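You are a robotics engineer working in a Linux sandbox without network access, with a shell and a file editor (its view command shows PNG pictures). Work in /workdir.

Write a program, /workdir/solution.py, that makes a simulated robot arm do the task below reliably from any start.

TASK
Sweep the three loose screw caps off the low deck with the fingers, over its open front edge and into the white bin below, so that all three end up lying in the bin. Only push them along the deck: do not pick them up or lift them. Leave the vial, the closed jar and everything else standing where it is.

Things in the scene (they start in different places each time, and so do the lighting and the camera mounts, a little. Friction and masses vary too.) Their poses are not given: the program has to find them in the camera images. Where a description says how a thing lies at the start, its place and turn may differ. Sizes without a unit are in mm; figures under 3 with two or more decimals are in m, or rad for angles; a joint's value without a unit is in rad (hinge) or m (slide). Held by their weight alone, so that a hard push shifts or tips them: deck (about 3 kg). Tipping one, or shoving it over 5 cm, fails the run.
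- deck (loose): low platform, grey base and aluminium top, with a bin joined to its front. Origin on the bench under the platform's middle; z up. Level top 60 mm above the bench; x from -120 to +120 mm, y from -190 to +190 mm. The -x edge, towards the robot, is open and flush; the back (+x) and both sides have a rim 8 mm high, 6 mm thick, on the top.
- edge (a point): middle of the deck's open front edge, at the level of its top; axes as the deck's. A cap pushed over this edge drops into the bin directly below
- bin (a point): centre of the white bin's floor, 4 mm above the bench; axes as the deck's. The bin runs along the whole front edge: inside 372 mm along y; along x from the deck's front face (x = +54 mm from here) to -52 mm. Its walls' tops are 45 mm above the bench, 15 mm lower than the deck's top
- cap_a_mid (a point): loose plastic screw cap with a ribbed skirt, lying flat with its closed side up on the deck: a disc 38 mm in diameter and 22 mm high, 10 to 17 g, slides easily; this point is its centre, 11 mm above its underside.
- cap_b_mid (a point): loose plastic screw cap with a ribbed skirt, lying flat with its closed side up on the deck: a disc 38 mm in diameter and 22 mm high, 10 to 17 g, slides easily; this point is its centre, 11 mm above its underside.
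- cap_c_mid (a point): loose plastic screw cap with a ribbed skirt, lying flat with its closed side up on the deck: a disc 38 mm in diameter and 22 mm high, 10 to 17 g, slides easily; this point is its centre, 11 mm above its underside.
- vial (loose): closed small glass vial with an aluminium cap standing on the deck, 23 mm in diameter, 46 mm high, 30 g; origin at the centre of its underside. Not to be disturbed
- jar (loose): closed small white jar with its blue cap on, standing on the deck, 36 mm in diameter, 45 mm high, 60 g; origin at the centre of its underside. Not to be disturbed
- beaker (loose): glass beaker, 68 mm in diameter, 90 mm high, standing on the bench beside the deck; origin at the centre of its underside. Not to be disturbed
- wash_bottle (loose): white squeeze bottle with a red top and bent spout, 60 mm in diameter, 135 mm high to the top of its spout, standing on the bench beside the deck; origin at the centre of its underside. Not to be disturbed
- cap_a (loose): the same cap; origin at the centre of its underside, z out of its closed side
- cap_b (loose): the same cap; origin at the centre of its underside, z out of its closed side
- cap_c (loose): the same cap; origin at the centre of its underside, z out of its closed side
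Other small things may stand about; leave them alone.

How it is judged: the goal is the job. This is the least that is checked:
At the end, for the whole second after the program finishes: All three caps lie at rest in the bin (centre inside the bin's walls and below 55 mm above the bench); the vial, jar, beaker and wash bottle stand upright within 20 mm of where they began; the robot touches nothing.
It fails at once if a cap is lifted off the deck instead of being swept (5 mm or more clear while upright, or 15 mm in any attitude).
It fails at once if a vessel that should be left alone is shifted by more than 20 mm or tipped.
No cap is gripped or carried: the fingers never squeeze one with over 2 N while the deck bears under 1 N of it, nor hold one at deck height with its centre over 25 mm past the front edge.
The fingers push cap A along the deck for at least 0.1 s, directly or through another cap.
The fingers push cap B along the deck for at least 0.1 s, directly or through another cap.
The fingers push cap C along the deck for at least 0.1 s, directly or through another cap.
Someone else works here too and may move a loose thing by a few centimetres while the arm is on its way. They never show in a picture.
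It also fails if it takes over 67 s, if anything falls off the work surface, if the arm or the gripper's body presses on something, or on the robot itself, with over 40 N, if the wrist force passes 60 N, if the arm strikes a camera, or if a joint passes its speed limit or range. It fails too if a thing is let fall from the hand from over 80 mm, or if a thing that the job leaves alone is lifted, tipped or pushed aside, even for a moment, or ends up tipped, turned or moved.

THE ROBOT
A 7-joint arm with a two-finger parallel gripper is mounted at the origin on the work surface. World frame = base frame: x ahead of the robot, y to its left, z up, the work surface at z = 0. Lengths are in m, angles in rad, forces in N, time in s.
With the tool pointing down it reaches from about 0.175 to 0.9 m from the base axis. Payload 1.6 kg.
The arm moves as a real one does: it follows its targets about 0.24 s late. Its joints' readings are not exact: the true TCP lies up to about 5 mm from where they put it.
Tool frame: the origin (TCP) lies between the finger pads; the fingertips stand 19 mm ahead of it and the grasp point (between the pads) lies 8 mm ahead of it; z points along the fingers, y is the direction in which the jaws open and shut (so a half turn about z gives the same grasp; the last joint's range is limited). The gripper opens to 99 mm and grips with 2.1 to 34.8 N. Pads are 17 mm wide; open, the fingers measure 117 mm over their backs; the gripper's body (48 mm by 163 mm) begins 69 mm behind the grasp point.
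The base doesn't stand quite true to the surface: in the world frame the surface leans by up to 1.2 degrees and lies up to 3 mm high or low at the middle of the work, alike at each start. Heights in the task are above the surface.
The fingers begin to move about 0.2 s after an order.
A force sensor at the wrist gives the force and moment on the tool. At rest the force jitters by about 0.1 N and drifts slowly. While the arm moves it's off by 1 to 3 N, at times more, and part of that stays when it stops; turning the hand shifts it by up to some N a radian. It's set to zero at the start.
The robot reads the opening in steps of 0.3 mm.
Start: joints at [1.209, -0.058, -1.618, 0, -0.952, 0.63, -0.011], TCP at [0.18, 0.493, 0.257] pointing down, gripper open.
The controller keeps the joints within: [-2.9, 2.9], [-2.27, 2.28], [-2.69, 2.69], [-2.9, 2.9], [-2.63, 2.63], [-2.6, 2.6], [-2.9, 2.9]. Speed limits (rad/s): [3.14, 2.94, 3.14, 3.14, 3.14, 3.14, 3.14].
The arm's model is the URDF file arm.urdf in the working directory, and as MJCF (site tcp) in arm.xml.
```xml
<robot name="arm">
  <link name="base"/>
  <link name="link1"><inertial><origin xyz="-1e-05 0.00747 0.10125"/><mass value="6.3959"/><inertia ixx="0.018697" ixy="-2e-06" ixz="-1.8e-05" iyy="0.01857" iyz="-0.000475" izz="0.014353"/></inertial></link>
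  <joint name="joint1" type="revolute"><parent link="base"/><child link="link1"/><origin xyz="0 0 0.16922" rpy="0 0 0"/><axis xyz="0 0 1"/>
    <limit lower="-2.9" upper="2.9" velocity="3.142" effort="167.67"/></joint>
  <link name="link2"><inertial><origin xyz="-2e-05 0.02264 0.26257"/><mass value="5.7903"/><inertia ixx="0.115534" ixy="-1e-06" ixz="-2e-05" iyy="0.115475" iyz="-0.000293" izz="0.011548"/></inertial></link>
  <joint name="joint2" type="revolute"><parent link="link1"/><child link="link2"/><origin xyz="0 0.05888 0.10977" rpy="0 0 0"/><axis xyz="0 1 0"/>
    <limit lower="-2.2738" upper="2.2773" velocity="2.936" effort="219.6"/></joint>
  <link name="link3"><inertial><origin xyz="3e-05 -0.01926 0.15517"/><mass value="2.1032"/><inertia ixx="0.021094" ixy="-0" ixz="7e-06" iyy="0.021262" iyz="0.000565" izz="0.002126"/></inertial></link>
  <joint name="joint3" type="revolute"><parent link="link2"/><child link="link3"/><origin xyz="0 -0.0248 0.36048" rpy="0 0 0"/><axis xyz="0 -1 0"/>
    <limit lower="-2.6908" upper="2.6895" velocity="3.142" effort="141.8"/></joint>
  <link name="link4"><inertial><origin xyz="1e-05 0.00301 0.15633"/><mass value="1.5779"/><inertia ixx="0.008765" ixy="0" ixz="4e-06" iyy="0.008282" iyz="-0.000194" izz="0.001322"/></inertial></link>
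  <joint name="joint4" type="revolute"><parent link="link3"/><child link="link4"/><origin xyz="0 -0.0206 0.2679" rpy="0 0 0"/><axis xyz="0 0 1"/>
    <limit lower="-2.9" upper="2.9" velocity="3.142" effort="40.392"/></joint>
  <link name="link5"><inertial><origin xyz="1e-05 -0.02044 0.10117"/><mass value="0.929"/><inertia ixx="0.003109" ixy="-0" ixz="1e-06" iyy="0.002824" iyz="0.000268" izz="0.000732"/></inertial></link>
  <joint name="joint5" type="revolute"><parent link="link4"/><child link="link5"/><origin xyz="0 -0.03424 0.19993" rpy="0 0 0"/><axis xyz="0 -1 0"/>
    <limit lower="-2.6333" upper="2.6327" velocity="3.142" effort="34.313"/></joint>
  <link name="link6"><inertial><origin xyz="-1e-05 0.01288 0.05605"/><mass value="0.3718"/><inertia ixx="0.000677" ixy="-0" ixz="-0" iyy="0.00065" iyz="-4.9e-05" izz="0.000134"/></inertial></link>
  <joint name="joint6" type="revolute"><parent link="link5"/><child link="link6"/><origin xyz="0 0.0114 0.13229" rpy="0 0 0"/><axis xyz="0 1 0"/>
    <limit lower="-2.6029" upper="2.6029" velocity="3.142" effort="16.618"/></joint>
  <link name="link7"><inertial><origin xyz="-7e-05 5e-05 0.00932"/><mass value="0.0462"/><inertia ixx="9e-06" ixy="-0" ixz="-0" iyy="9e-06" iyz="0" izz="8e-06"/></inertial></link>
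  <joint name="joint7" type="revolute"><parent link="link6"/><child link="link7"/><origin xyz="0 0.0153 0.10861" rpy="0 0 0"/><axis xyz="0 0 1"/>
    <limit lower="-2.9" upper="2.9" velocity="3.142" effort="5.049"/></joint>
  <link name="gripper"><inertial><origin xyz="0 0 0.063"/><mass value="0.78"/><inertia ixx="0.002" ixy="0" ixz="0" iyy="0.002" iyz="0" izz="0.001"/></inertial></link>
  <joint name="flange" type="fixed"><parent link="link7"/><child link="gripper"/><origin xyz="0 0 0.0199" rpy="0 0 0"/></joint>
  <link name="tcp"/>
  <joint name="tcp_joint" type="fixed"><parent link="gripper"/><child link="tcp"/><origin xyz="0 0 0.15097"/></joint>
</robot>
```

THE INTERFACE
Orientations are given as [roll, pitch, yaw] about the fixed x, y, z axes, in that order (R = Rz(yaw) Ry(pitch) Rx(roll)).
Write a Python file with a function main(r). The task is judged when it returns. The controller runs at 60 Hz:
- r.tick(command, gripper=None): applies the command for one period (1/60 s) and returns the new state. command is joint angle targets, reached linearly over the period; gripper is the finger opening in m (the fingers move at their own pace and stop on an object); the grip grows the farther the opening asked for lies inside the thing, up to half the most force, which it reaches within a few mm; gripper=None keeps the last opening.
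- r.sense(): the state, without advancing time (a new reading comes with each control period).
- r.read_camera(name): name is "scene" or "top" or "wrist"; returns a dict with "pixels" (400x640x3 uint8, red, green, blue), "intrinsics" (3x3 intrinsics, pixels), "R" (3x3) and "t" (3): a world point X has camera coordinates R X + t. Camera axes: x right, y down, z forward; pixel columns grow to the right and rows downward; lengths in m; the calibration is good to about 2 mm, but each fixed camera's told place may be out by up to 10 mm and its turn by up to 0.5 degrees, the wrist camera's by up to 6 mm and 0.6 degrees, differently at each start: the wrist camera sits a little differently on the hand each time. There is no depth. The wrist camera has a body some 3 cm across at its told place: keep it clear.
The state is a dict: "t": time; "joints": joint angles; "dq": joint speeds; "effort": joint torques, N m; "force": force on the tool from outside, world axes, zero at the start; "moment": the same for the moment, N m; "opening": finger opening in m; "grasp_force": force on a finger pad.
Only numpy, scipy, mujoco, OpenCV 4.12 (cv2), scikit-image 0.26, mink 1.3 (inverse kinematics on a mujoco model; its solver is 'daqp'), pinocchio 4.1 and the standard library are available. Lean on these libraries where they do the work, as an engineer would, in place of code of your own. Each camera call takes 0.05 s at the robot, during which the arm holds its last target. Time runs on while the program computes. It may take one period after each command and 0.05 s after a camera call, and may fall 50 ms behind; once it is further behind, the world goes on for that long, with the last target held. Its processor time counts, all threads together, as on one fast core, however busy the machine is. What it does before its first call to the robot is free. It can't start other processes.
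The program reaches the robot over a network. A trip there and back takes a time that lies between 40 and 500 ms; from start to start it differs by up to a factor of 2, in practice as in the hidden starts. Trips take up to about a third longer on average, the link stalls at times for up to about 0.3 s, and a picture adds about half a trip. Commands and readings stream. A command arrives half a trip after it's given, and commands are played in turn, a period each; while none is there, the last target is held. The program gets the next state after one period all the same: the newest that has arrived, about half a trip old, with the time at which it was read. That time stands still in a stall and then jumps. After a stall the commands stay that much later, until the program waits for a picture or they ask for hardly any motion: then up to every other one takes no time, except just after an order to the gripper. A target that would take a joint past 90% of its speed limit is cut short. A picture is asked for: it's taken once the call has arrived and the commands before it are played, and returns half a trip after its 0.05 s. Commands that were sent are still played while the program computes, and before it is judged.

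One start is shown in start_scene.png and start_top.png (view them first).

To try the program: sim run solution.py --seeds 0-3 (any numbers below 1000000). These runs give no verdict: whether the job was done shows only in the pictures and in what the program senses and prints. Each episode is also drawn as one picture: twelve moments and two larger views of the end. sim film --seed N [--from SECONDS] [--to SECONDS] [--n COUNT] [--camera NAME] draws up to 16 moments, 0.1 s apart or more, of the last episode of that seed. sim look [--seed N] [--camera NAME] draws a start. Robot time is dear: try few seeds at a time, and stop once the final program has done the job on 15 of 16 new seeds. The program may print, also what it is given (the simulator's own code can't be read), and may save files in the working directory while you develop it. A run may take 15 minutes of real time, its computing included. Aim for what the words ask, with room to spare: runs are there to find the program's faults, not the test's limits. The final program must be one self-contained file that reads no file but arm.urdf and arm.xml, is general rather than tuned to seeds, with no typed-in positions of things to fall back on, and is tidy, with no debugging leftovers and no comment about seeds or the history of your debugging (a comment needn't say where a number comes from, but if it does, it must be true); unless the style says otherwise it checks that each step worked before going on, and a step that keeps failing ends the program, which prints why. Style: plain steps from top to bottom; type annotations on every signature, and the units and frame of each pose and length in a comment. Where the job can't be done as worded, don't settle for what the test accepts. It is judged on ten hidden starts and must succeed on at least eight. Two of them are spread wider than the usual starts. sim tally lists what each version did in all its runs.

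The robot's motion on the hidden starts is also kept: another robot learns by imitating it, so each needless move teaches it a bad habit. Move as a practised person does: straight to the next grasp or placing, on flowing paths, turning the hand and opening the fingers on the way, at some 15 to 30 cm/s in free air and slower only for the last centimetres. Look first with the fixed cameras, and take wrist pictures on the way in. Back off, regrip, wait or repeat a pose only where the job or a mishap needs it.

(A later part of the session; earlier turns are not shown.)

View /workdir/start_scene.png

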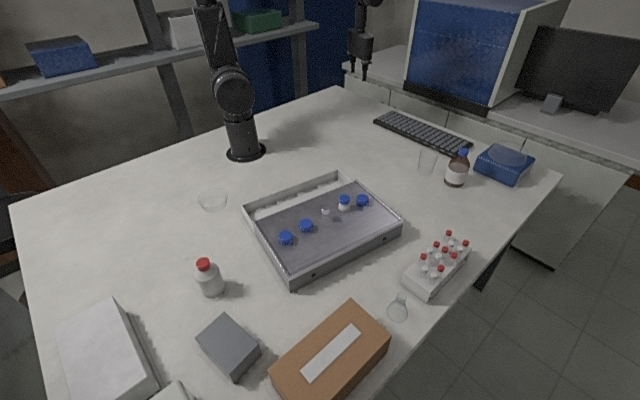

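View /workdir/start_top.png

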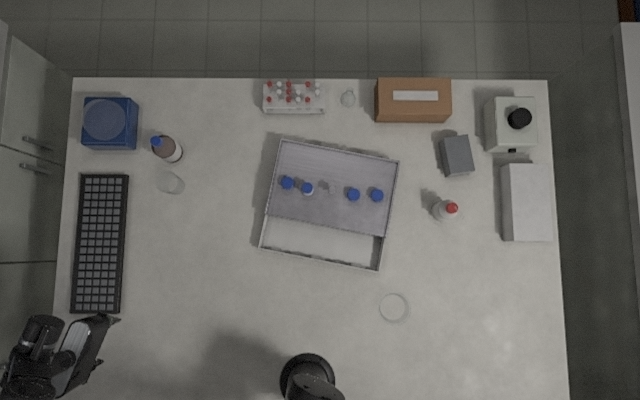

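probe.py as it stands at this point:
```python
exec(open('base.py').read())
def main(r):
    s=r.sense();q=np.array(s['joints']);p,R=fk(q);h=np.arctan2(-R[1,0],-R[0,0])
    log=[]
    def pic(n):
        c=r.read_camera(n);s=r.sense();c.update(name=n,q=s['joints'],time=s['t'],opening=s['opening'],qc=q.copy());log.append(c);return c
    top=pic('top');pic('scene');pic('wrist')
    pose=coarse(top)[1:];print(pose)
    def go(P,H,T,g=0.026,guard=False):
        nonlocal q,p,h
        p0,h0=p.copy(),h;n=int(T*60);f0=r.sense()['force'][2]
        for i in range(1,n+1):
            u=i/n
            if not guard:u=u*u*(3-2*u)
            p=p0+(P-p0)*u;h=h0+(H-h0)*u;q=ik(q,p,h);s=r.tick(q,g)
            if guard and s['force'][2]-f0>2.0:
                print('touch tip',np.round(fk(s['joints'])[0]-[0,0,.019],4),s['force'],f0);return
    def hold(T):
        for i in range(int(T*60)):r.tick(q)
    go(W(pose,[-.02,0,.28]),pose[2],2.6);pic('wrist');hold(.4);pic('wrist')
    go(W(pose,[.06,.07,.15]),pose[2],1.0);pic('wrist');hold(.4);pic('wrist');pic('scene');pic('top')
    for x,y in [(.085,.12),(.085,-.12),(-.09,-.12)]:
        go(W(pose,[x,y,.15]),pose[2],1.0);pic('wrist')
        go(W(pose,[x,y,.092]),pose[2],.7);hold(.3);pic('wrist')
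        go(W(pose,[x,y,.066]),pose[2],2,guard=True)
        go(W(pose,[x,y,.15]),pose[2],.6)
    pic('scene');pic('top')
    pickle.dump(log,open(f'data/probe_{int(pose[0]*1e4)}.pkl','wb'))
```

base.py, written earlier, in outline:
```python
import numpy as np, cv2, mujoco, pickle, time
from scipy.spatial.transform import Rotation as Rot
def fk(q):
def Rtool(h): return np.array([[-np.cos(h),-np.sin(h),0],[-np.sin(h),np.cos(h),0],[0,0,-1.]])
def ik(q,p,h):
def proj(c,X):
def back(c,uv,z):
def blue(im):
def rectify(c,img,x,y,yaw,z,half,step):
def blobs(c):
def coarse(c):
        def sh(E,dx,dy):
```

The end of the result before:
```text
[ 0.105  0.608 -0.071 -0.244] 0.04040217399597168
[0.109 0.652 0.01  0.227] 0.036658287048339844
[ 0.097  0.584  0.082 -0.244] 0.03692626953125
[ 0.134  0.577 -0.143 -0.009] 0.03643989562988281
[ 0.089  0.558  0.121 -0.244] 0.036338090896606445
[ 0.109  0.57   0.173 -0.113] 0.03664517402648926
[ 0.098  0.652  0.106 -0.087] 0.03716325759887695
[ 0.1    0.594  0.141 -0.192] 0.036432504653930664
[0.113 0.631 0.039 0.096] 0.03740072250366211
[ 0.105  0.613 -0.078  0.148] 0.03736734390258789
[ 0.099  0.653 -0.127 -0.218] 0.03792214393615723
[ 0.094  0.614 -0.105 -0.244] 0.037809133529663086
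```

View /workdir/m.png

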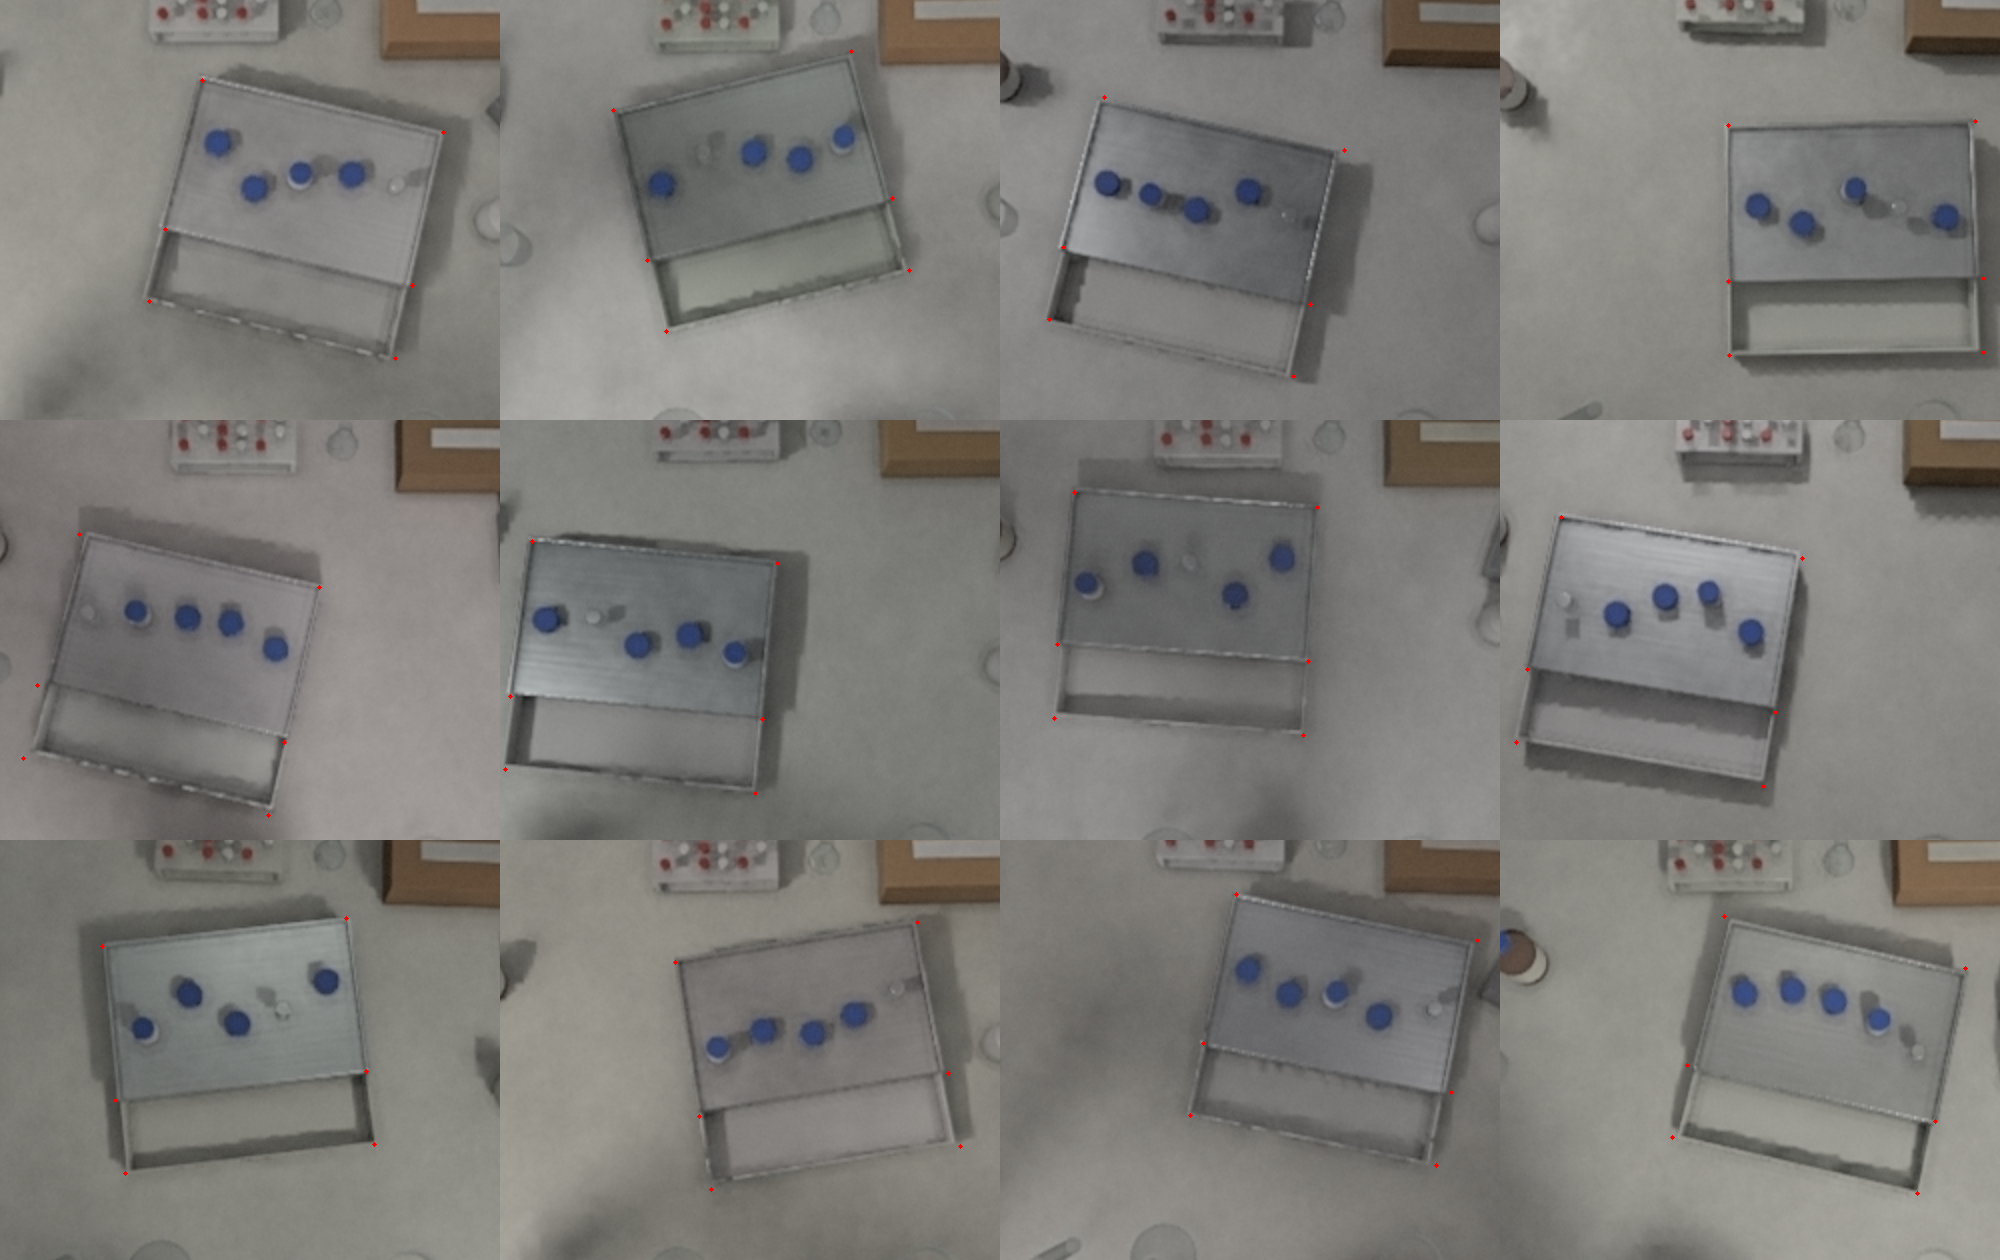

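```bash
cd /workdir; sim run probe.py --seeds 0-1; ls data; cat > v.py <<'E'
import sys,pickle,cv2,numpy as np
L=pickle.load(open(sys.argv[1],'rb'))
idx=[int(a) for a in sys.argv[2:]] or range(len(L))
ims=[L[i]['pixels'][...,::-1].copy() for i in idx]
for i,im in zip(idx,ims): cv2.putText(im,f"{i} {L[i]['name']} {L[i]['time']:.2f}",(5,15),0,.5,(0,0,255))
while len(ims)%3: ims.append(ims[0]*0)
cv2.imwrite('m.png',np.vstack([np.hstack(ims[k:k+3]) for k in range(0,len(ims),3)]))
E
```

```text
seed 0: ran (19.85 s)
  peaks (forces smoothed over 0.04 s; joint_speed as a share of its limit): {'wrist_N': 19.3, 'joint_speed': 0.29}
  printed:
    (np.float64(0.6217058164865711), np.float64(-0.09023444033960357), np.float64(-0.24434609527920614))
    touch tip [0.7332 0.0056 0.0638] [ 3.2356486  -5.9637096   6.29032051] 0.11892196480329925
    touch tip [ 0.6752 -0.2273  0.0618] [ 3.62987483 -5.68821346  4.88114482] 0.03731015852399546
    touch tip [ 0.5054 -0.1849  0.059 ] [ 3.16450746 -5.65255111  7.2490265 ] -0.051312769421031405
seed 1: ran (18.97 s)
  peaks (forces smoothed over 0.04 s; joint_speed as a share of its limit): {'wrist_N': 15.39, 'joint_speed': 0.25}
  printed:
    (np.float64(0.6520793514626891), np.float64(0.010415927388211217), np.float64(0.22689280275926285))
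    touch tip [0.7079 0.1465 0.0641] [-3.57806433 -0.46375388  2.36353757] 0.3066004921400685
    touch tip [ 0.7619 -0.0874  0.0639] [-3.74501486 -0.28707438  3.12078907] -0.09603805739863837
    touch tip [ 0.5914 -0.1267  0.0607] [-4.52393501 -0.21774646  6.66984203] 0.002493495207602541
seed 0 drawn, picture: /workdir/pics/film_4_0.png
seed 1 drawn, picture: /workdir/pics/film_4_1.png
2 run
probe_6217.pkl
probe_6520.pkl
start_17992129433.pkl
start_17992129434.pkl
```

```bash
cd /workdir; python v.py data/probe_6520.pkl 2 3 4 5 6 7 8 9 10 11 12 13; cp m.png m2.png; python v.py data/probe_6217.pkl 1 3 4 5 6 7 8 9 10 11 13 15
```

View /workdir/m.png

View /workdir/m2.png

View /workdir/pics/film_4_0.png

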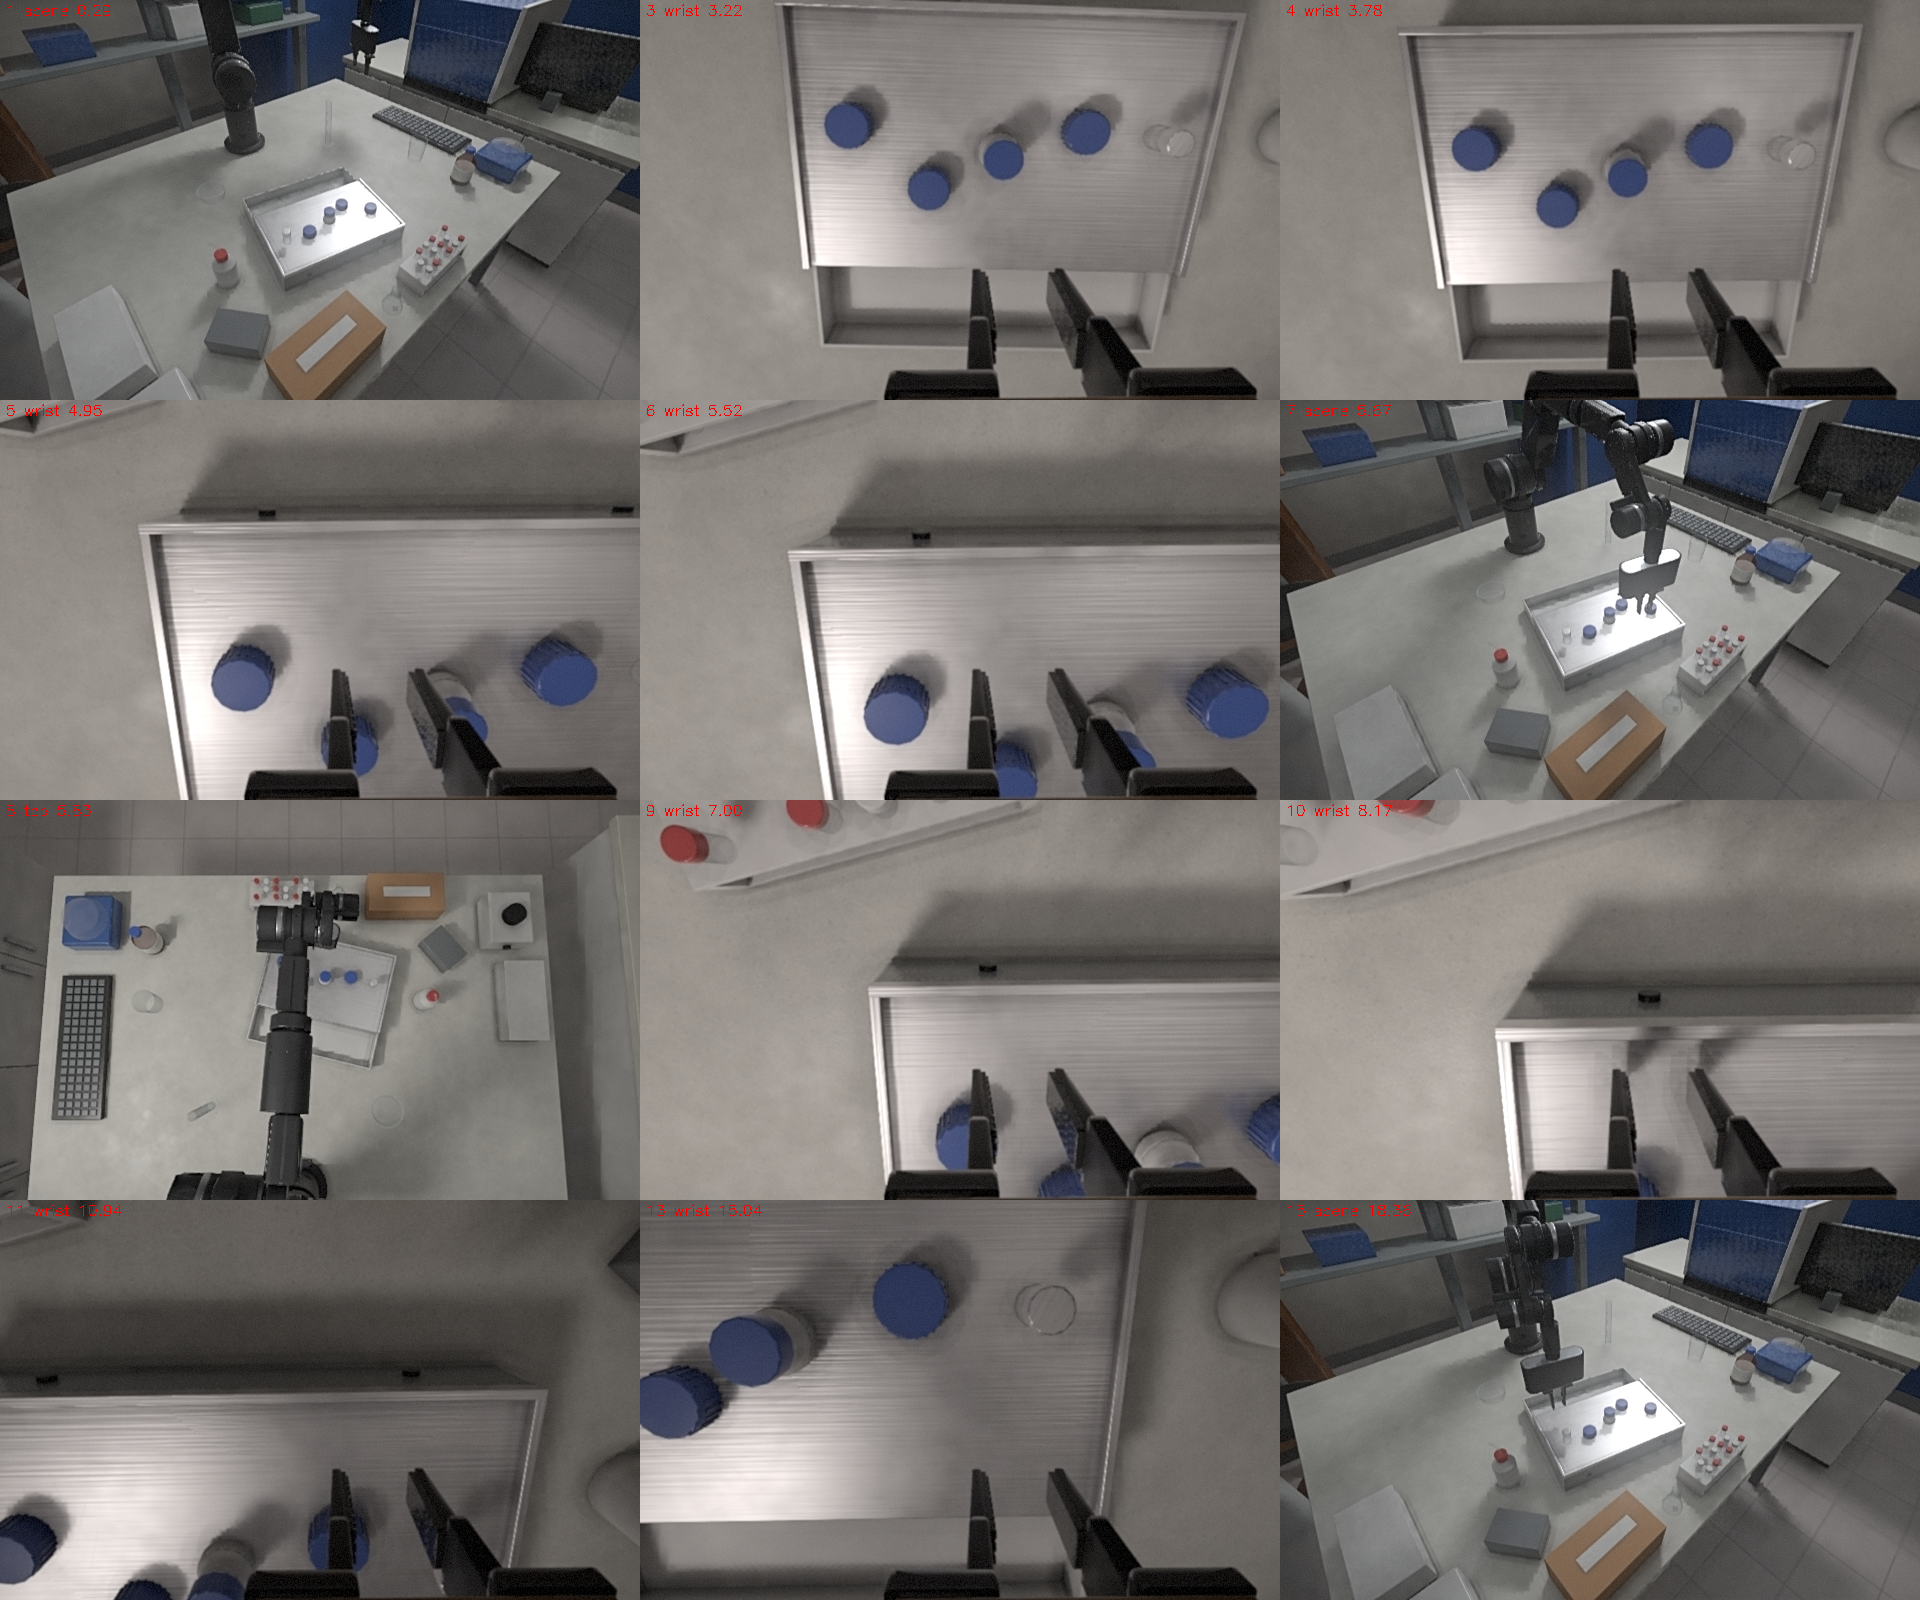

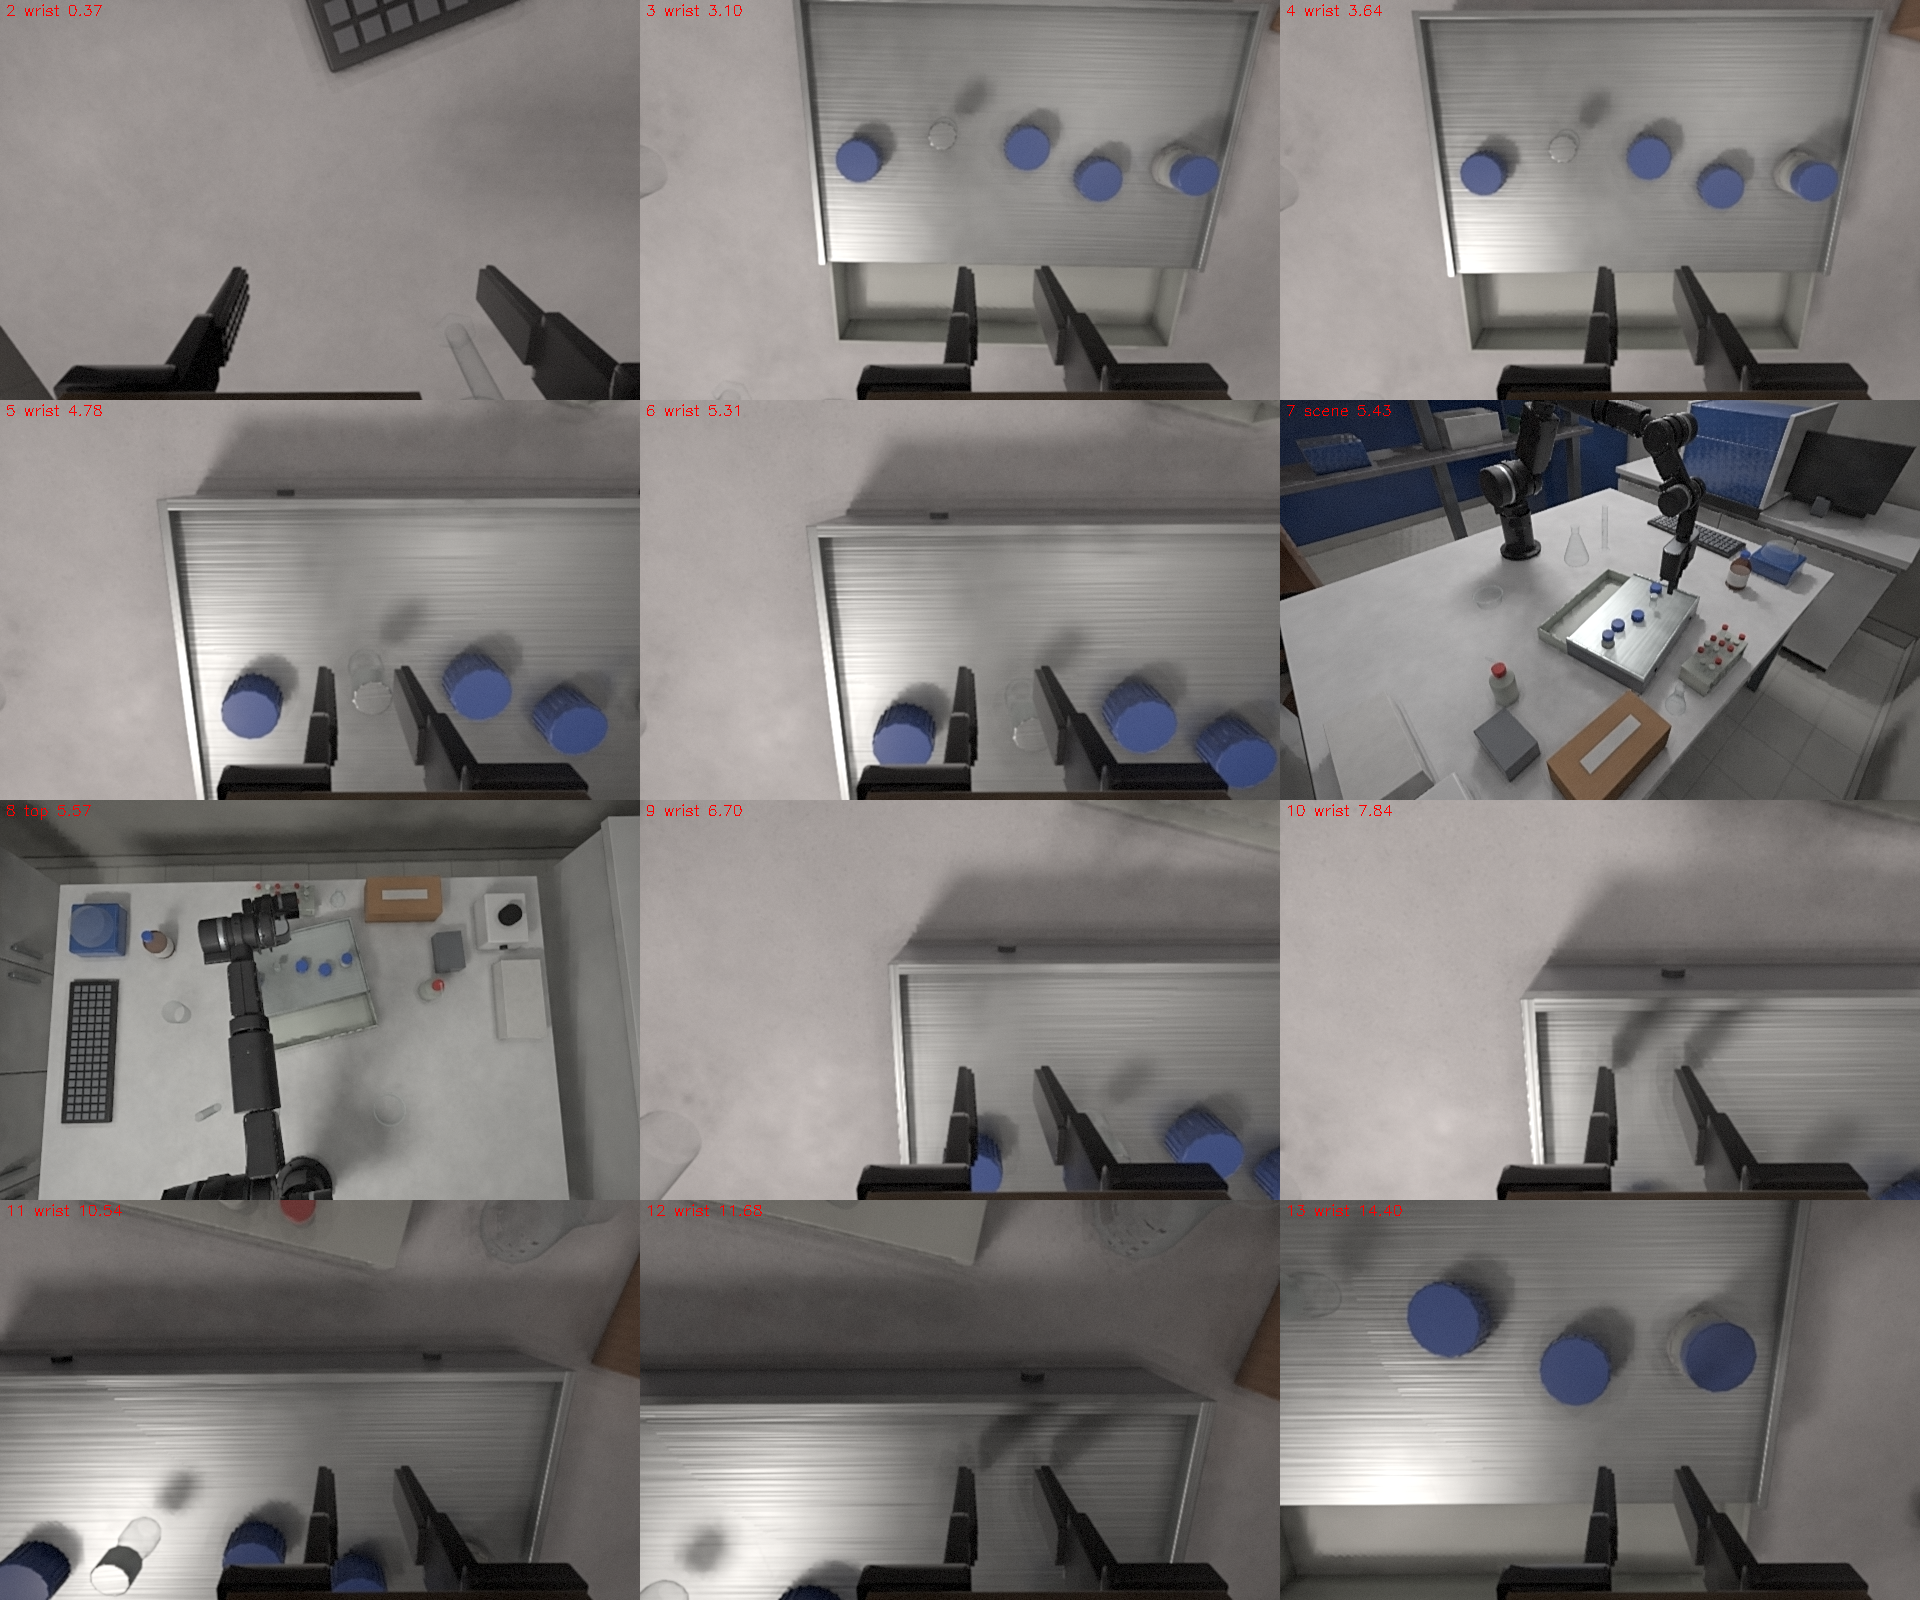

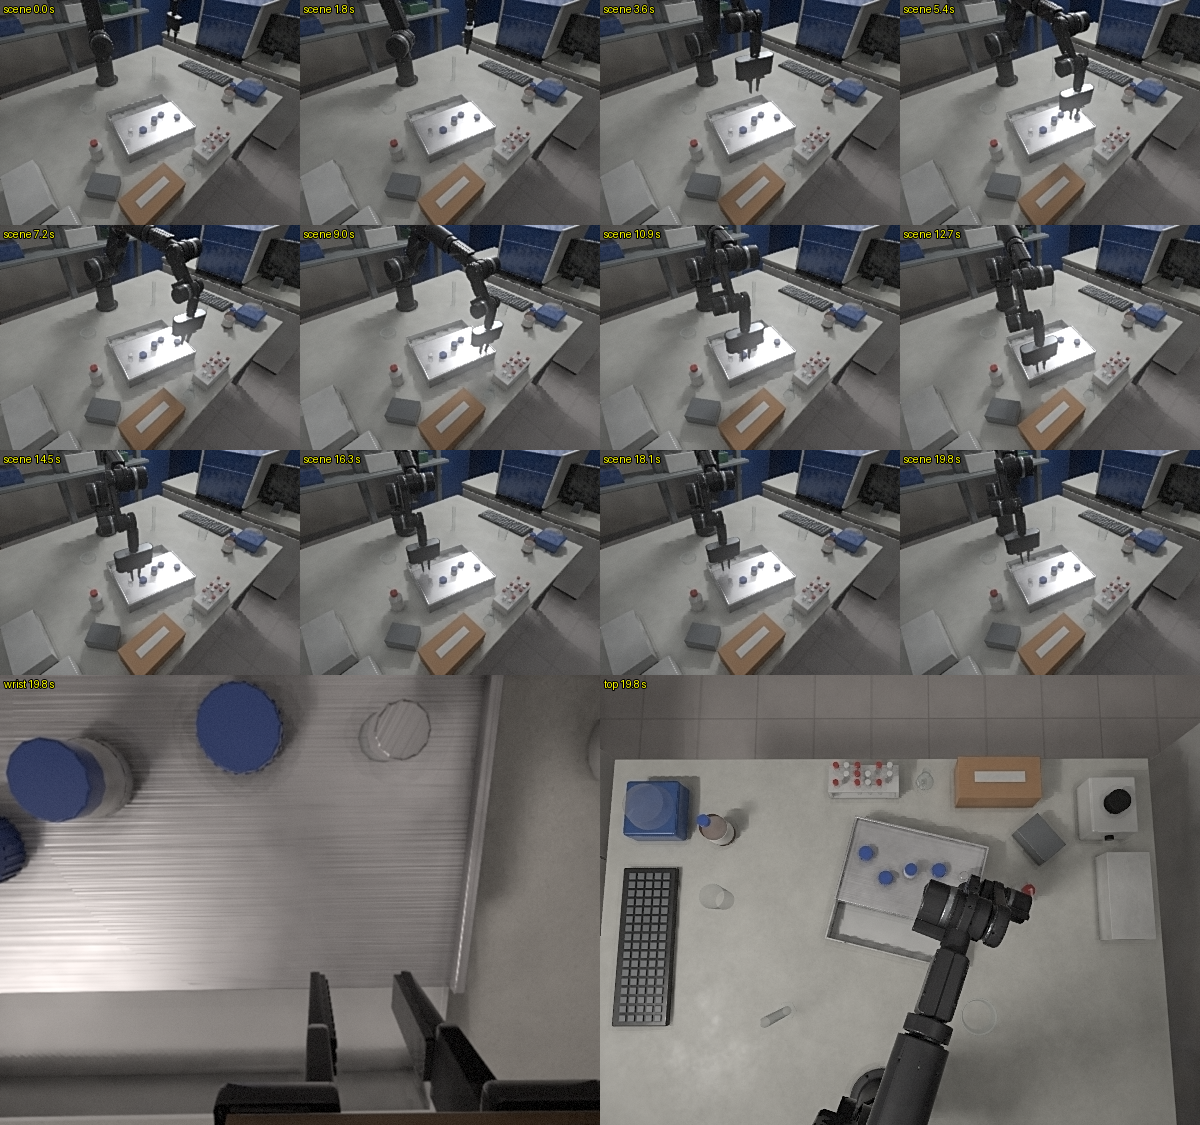

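```bash
cd /workdir; for s in 1 2 3 4 5 6 7 8 9 10 11 12 13 14 15; do sim look --seed $s --camera wrist; done | tail -1; for s in 0 1 2 3 4 5 6 7 8 9 10 11; do sim look --seed $s --camera scene; done | tail -1; cat > t2.py <<'E'
from base import *
import glob
np.set_printoptions(precision=4,suppress=True,linewidth=150)
for f in sorted(glob.glob('data/probe*')):
    L=pickle.load(open(f,'rb'))
    print(f)
    for i,c in enumerate(L):
        if c['name']=='scene':continue
        n,l,st,ce=cv2.connectedComponentsWithStats((blue(c['pixels'])>0.3).astype(np.uint8))
        P=np.array([back(c,ce[k],0.071)[:2] for k in range(1,n) if (st[k,4]>900 if c['name']=='wrist' else 70<st[k,4]<260)])
        if len(P):P=P[np.argsort(P[:,1])]
        print(i,c['name'],(fk(c['q'])[0]-fk(c['qc'])[0])*1000,P.ravel())
c=L[2];p,R=fk(c['q'])
for x in (-.0085,-.006,0):
  for y in (.0496,.0546,-.0496,-.0546): print(x,y,proj(c,p+R@[x,y,.019]))
out=[];T=[]
for i in [4]+list(range(14,29)):
    im=cv2.imread(f'pics/look_{i}.png');g=cv2.cvtColor(im,cv2.COLOR_BGR2GRAY)
    t=[]
    for a,b in((190,310),(440,560)):
        w=g[230:310,a:b];mk=w<0.62*np.median(w[:15]);ys,xs=np.nonzero(mk);k=ys<=ys.min()+3;t+=[xs[k].mean()+a,ys.min()+230]
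    T.append(t);out.append(cv2.resize(np.hstack([im[240:320,210:290],im[240:320,460:540]]),None,fx=3,fy=3,interpolation=cv2.INTER_CUBIC))
T=np.array(T);print(T,T.mean(0),T.std(0))
cv2.imwrite('m.png',np.vstack([np.hstack(out[k:k+4]) for k in (0,4,8,12)]))
E
python t2.py
```

View /workdir/m.png

```text
picture: /workdir/pics/look_28.png
picture: /workdir/pics/look_40.png
data/probe_6217.pkl
0 top [-0.0129 -0.0073 -0.0108] [ 0.6248 -0.1581  0.628  -0.0814  0.6059 -0.0122  0.6753  0.0422  0.773   0.4945]
2 wrist [-0.0039 -0.0139 -0.0117] []
3 wrist [-6.4529  8.0878 -0.495 ] [ 0.6129 -0.1642  0.6041 -0.0878  0.5912 -0.0166  0.6614  0.0401]
4 wrist [-0.2026  0.382   0.2625] [ 0.6124 -0.1638  0.6026 -0.0858  0.5911 -0.0165  0.6608  0.0404]
5 wrist [-8.2194 -3.6862  6.8813] [ 0.6129 -0.1651  0.5876 -0.0282  0.6589  0.0322]
6 wrist [-0.0531 -0.1604  0.7458] [ 0.6131 -0.1655  0.5944 -0.0245  0.658   0.035 ]
8 top [ 0.0105 -0.0046  0.1218] [ 0.6249 -0.1582  0.6283 -0.0814  0.773   0.4944]
9 wrist [-2.7923 -3.2803 -0.3585] [ 0.6213 -0.1516  0.6596  0.044 ]
10 wrist [ 0.3033 -0.0108  1.3719] []
11 wrist [ 4.2653 18.3631 -0.179 ] [0.6653 0.0273]
12 wrist [ 0.2835 -0.101   1.3397] []
13 wrist [12.5632 -3.1274  1.5795] [ 0.6133 -0.1603  0.6095 -0.0656  0.5949 -0.0153]
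14 wrist [ 0.2886 -0.1333  1.2451] [ 0.6122 -0.1592  0.6118 -0.0697]
16 top [ 0.6241 -0.1983 -3.1507] [ 0.6248 -0.1581  0.6282 -0.0816  0.6058 -0.0123  0.6751  0.042   0.7727  0.4942]
data/probe_6520.pkl
0 top [-0.0014 -0.0013  0.0074] [ 0.6751 -0.1315  0.6413 -0.0639  0.6535  0.0068  0.6067  0.1478  0.7604  0.4854]
2 wrist [-0.0024 -0.0019  0.0041] []
3 wrist [-7.6105  7.6132 -0.6014] [ 0.67   -0.1638  0.6437 -0.0816  0.6552 -0.0088  0.607   0.1353]
4 wrist [-0.2897  0.4068  0.3266] [ 0.6686 -0.1626  0.6432 -0.0813  0.6548 -0.0086  0.6072  0.1357]
5 wrist [-6.4664 -7.5159  8.6913] [ 0.6436 -0.0831  0.6534 -0.013   0.6096  0.1288]
6 wrist [ 0.0462 -0.3004  0.975 ] [ 0.6444 -0.0825  0.6533 -0.013   0.6099  0.1311]
8 top [ 0.0074 -0.0541  0.1697] [ 0.6751 -0.1316  0.6412 -0.0639  0.6535  0.0068  0.7606  0.4858]
9 wrist [-1.1246 -4.7427 -0.2422] [ 0.6576 -0.0126  0.6097  0.1234]
10 wrist [0.2829 0.0397 1.3726] []
11 wrist [-4.8467 19.8332 -1.1508] [ 0.6537 -0.0771  0.6618 -0.0078  0.6181  0.1269]
12 wrist [ 0.2723 -0.0299  1.3911] []
13 wrist [14.5414  3.22    1.5912] [ 0.6677 -0.1537  0.6425 -0.077   0.6542 -0.0026]
14 wrist [ 0.3017 -0.0793  1.3129] [ 0.6743 -0.1573  0.6438 -0.0758  0.656  -0.0004]
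16 top [ 1.0094 -0.1988 -3.8485] [0.6535 0.0071 0.6074 0.1471 0.7606 0.4858]
-0.0085 0.0496 [257.6151 262.099 ]
-0.0085 0.0546 [245.9272 262.0862]
-0.0085 -0.0496 [489.4028 262.3547]
-0.0085 -0.0546 [501.0806 262.3676]
-0.006 0.0496 [257.8983 267.3918]
-0.006 0.0546 [246.263  267.3791]
-0.006 -0.0496 [488.6427 267.6441]
-0.006 -0.0546 [500.268  267.6568]
0 0.0496 [258.5677 279.9021]
0 0.0546 [247.0568 279.8897]
0 -0.0496 [486.8462 280.1466]
0 -0.0546 [498.3473 280.159 ]
[[251.1842 270.     503.6809 268.    ]
 [237.4474 267.     490.4194 265.    ]
 [250.5366 269.     499.1628 270.    ]
 [246.4286 263.     502.3667 261.    ]
 [249.4286 255.     494.4    253.    ]
 [251.2564 249.     501.5455 249.    ]
 [249.2571 265.     508.1667 264.    ]
 [242.5385 263.     554.5714 230.    ]
 [242.303  264.     495.25   266.    ]
 [252.1053 262.     507.0294 261.    ]
 [240.1562 265.     485.7692 264.    ]
 [253.0645 268.     500.4634 269.    ]
 [243.825  260.     501.9778 260.    ]
 [253.2051 263.     510.1818 263.    ]
 [250.1111 267.     502.7    266.    ]
 [232.2308 263.     490.4857 262.    ]] [246.5674 263.3125 503.0107 260.6875] [ 5.9987  5.12   14.8433  9.5244]
```

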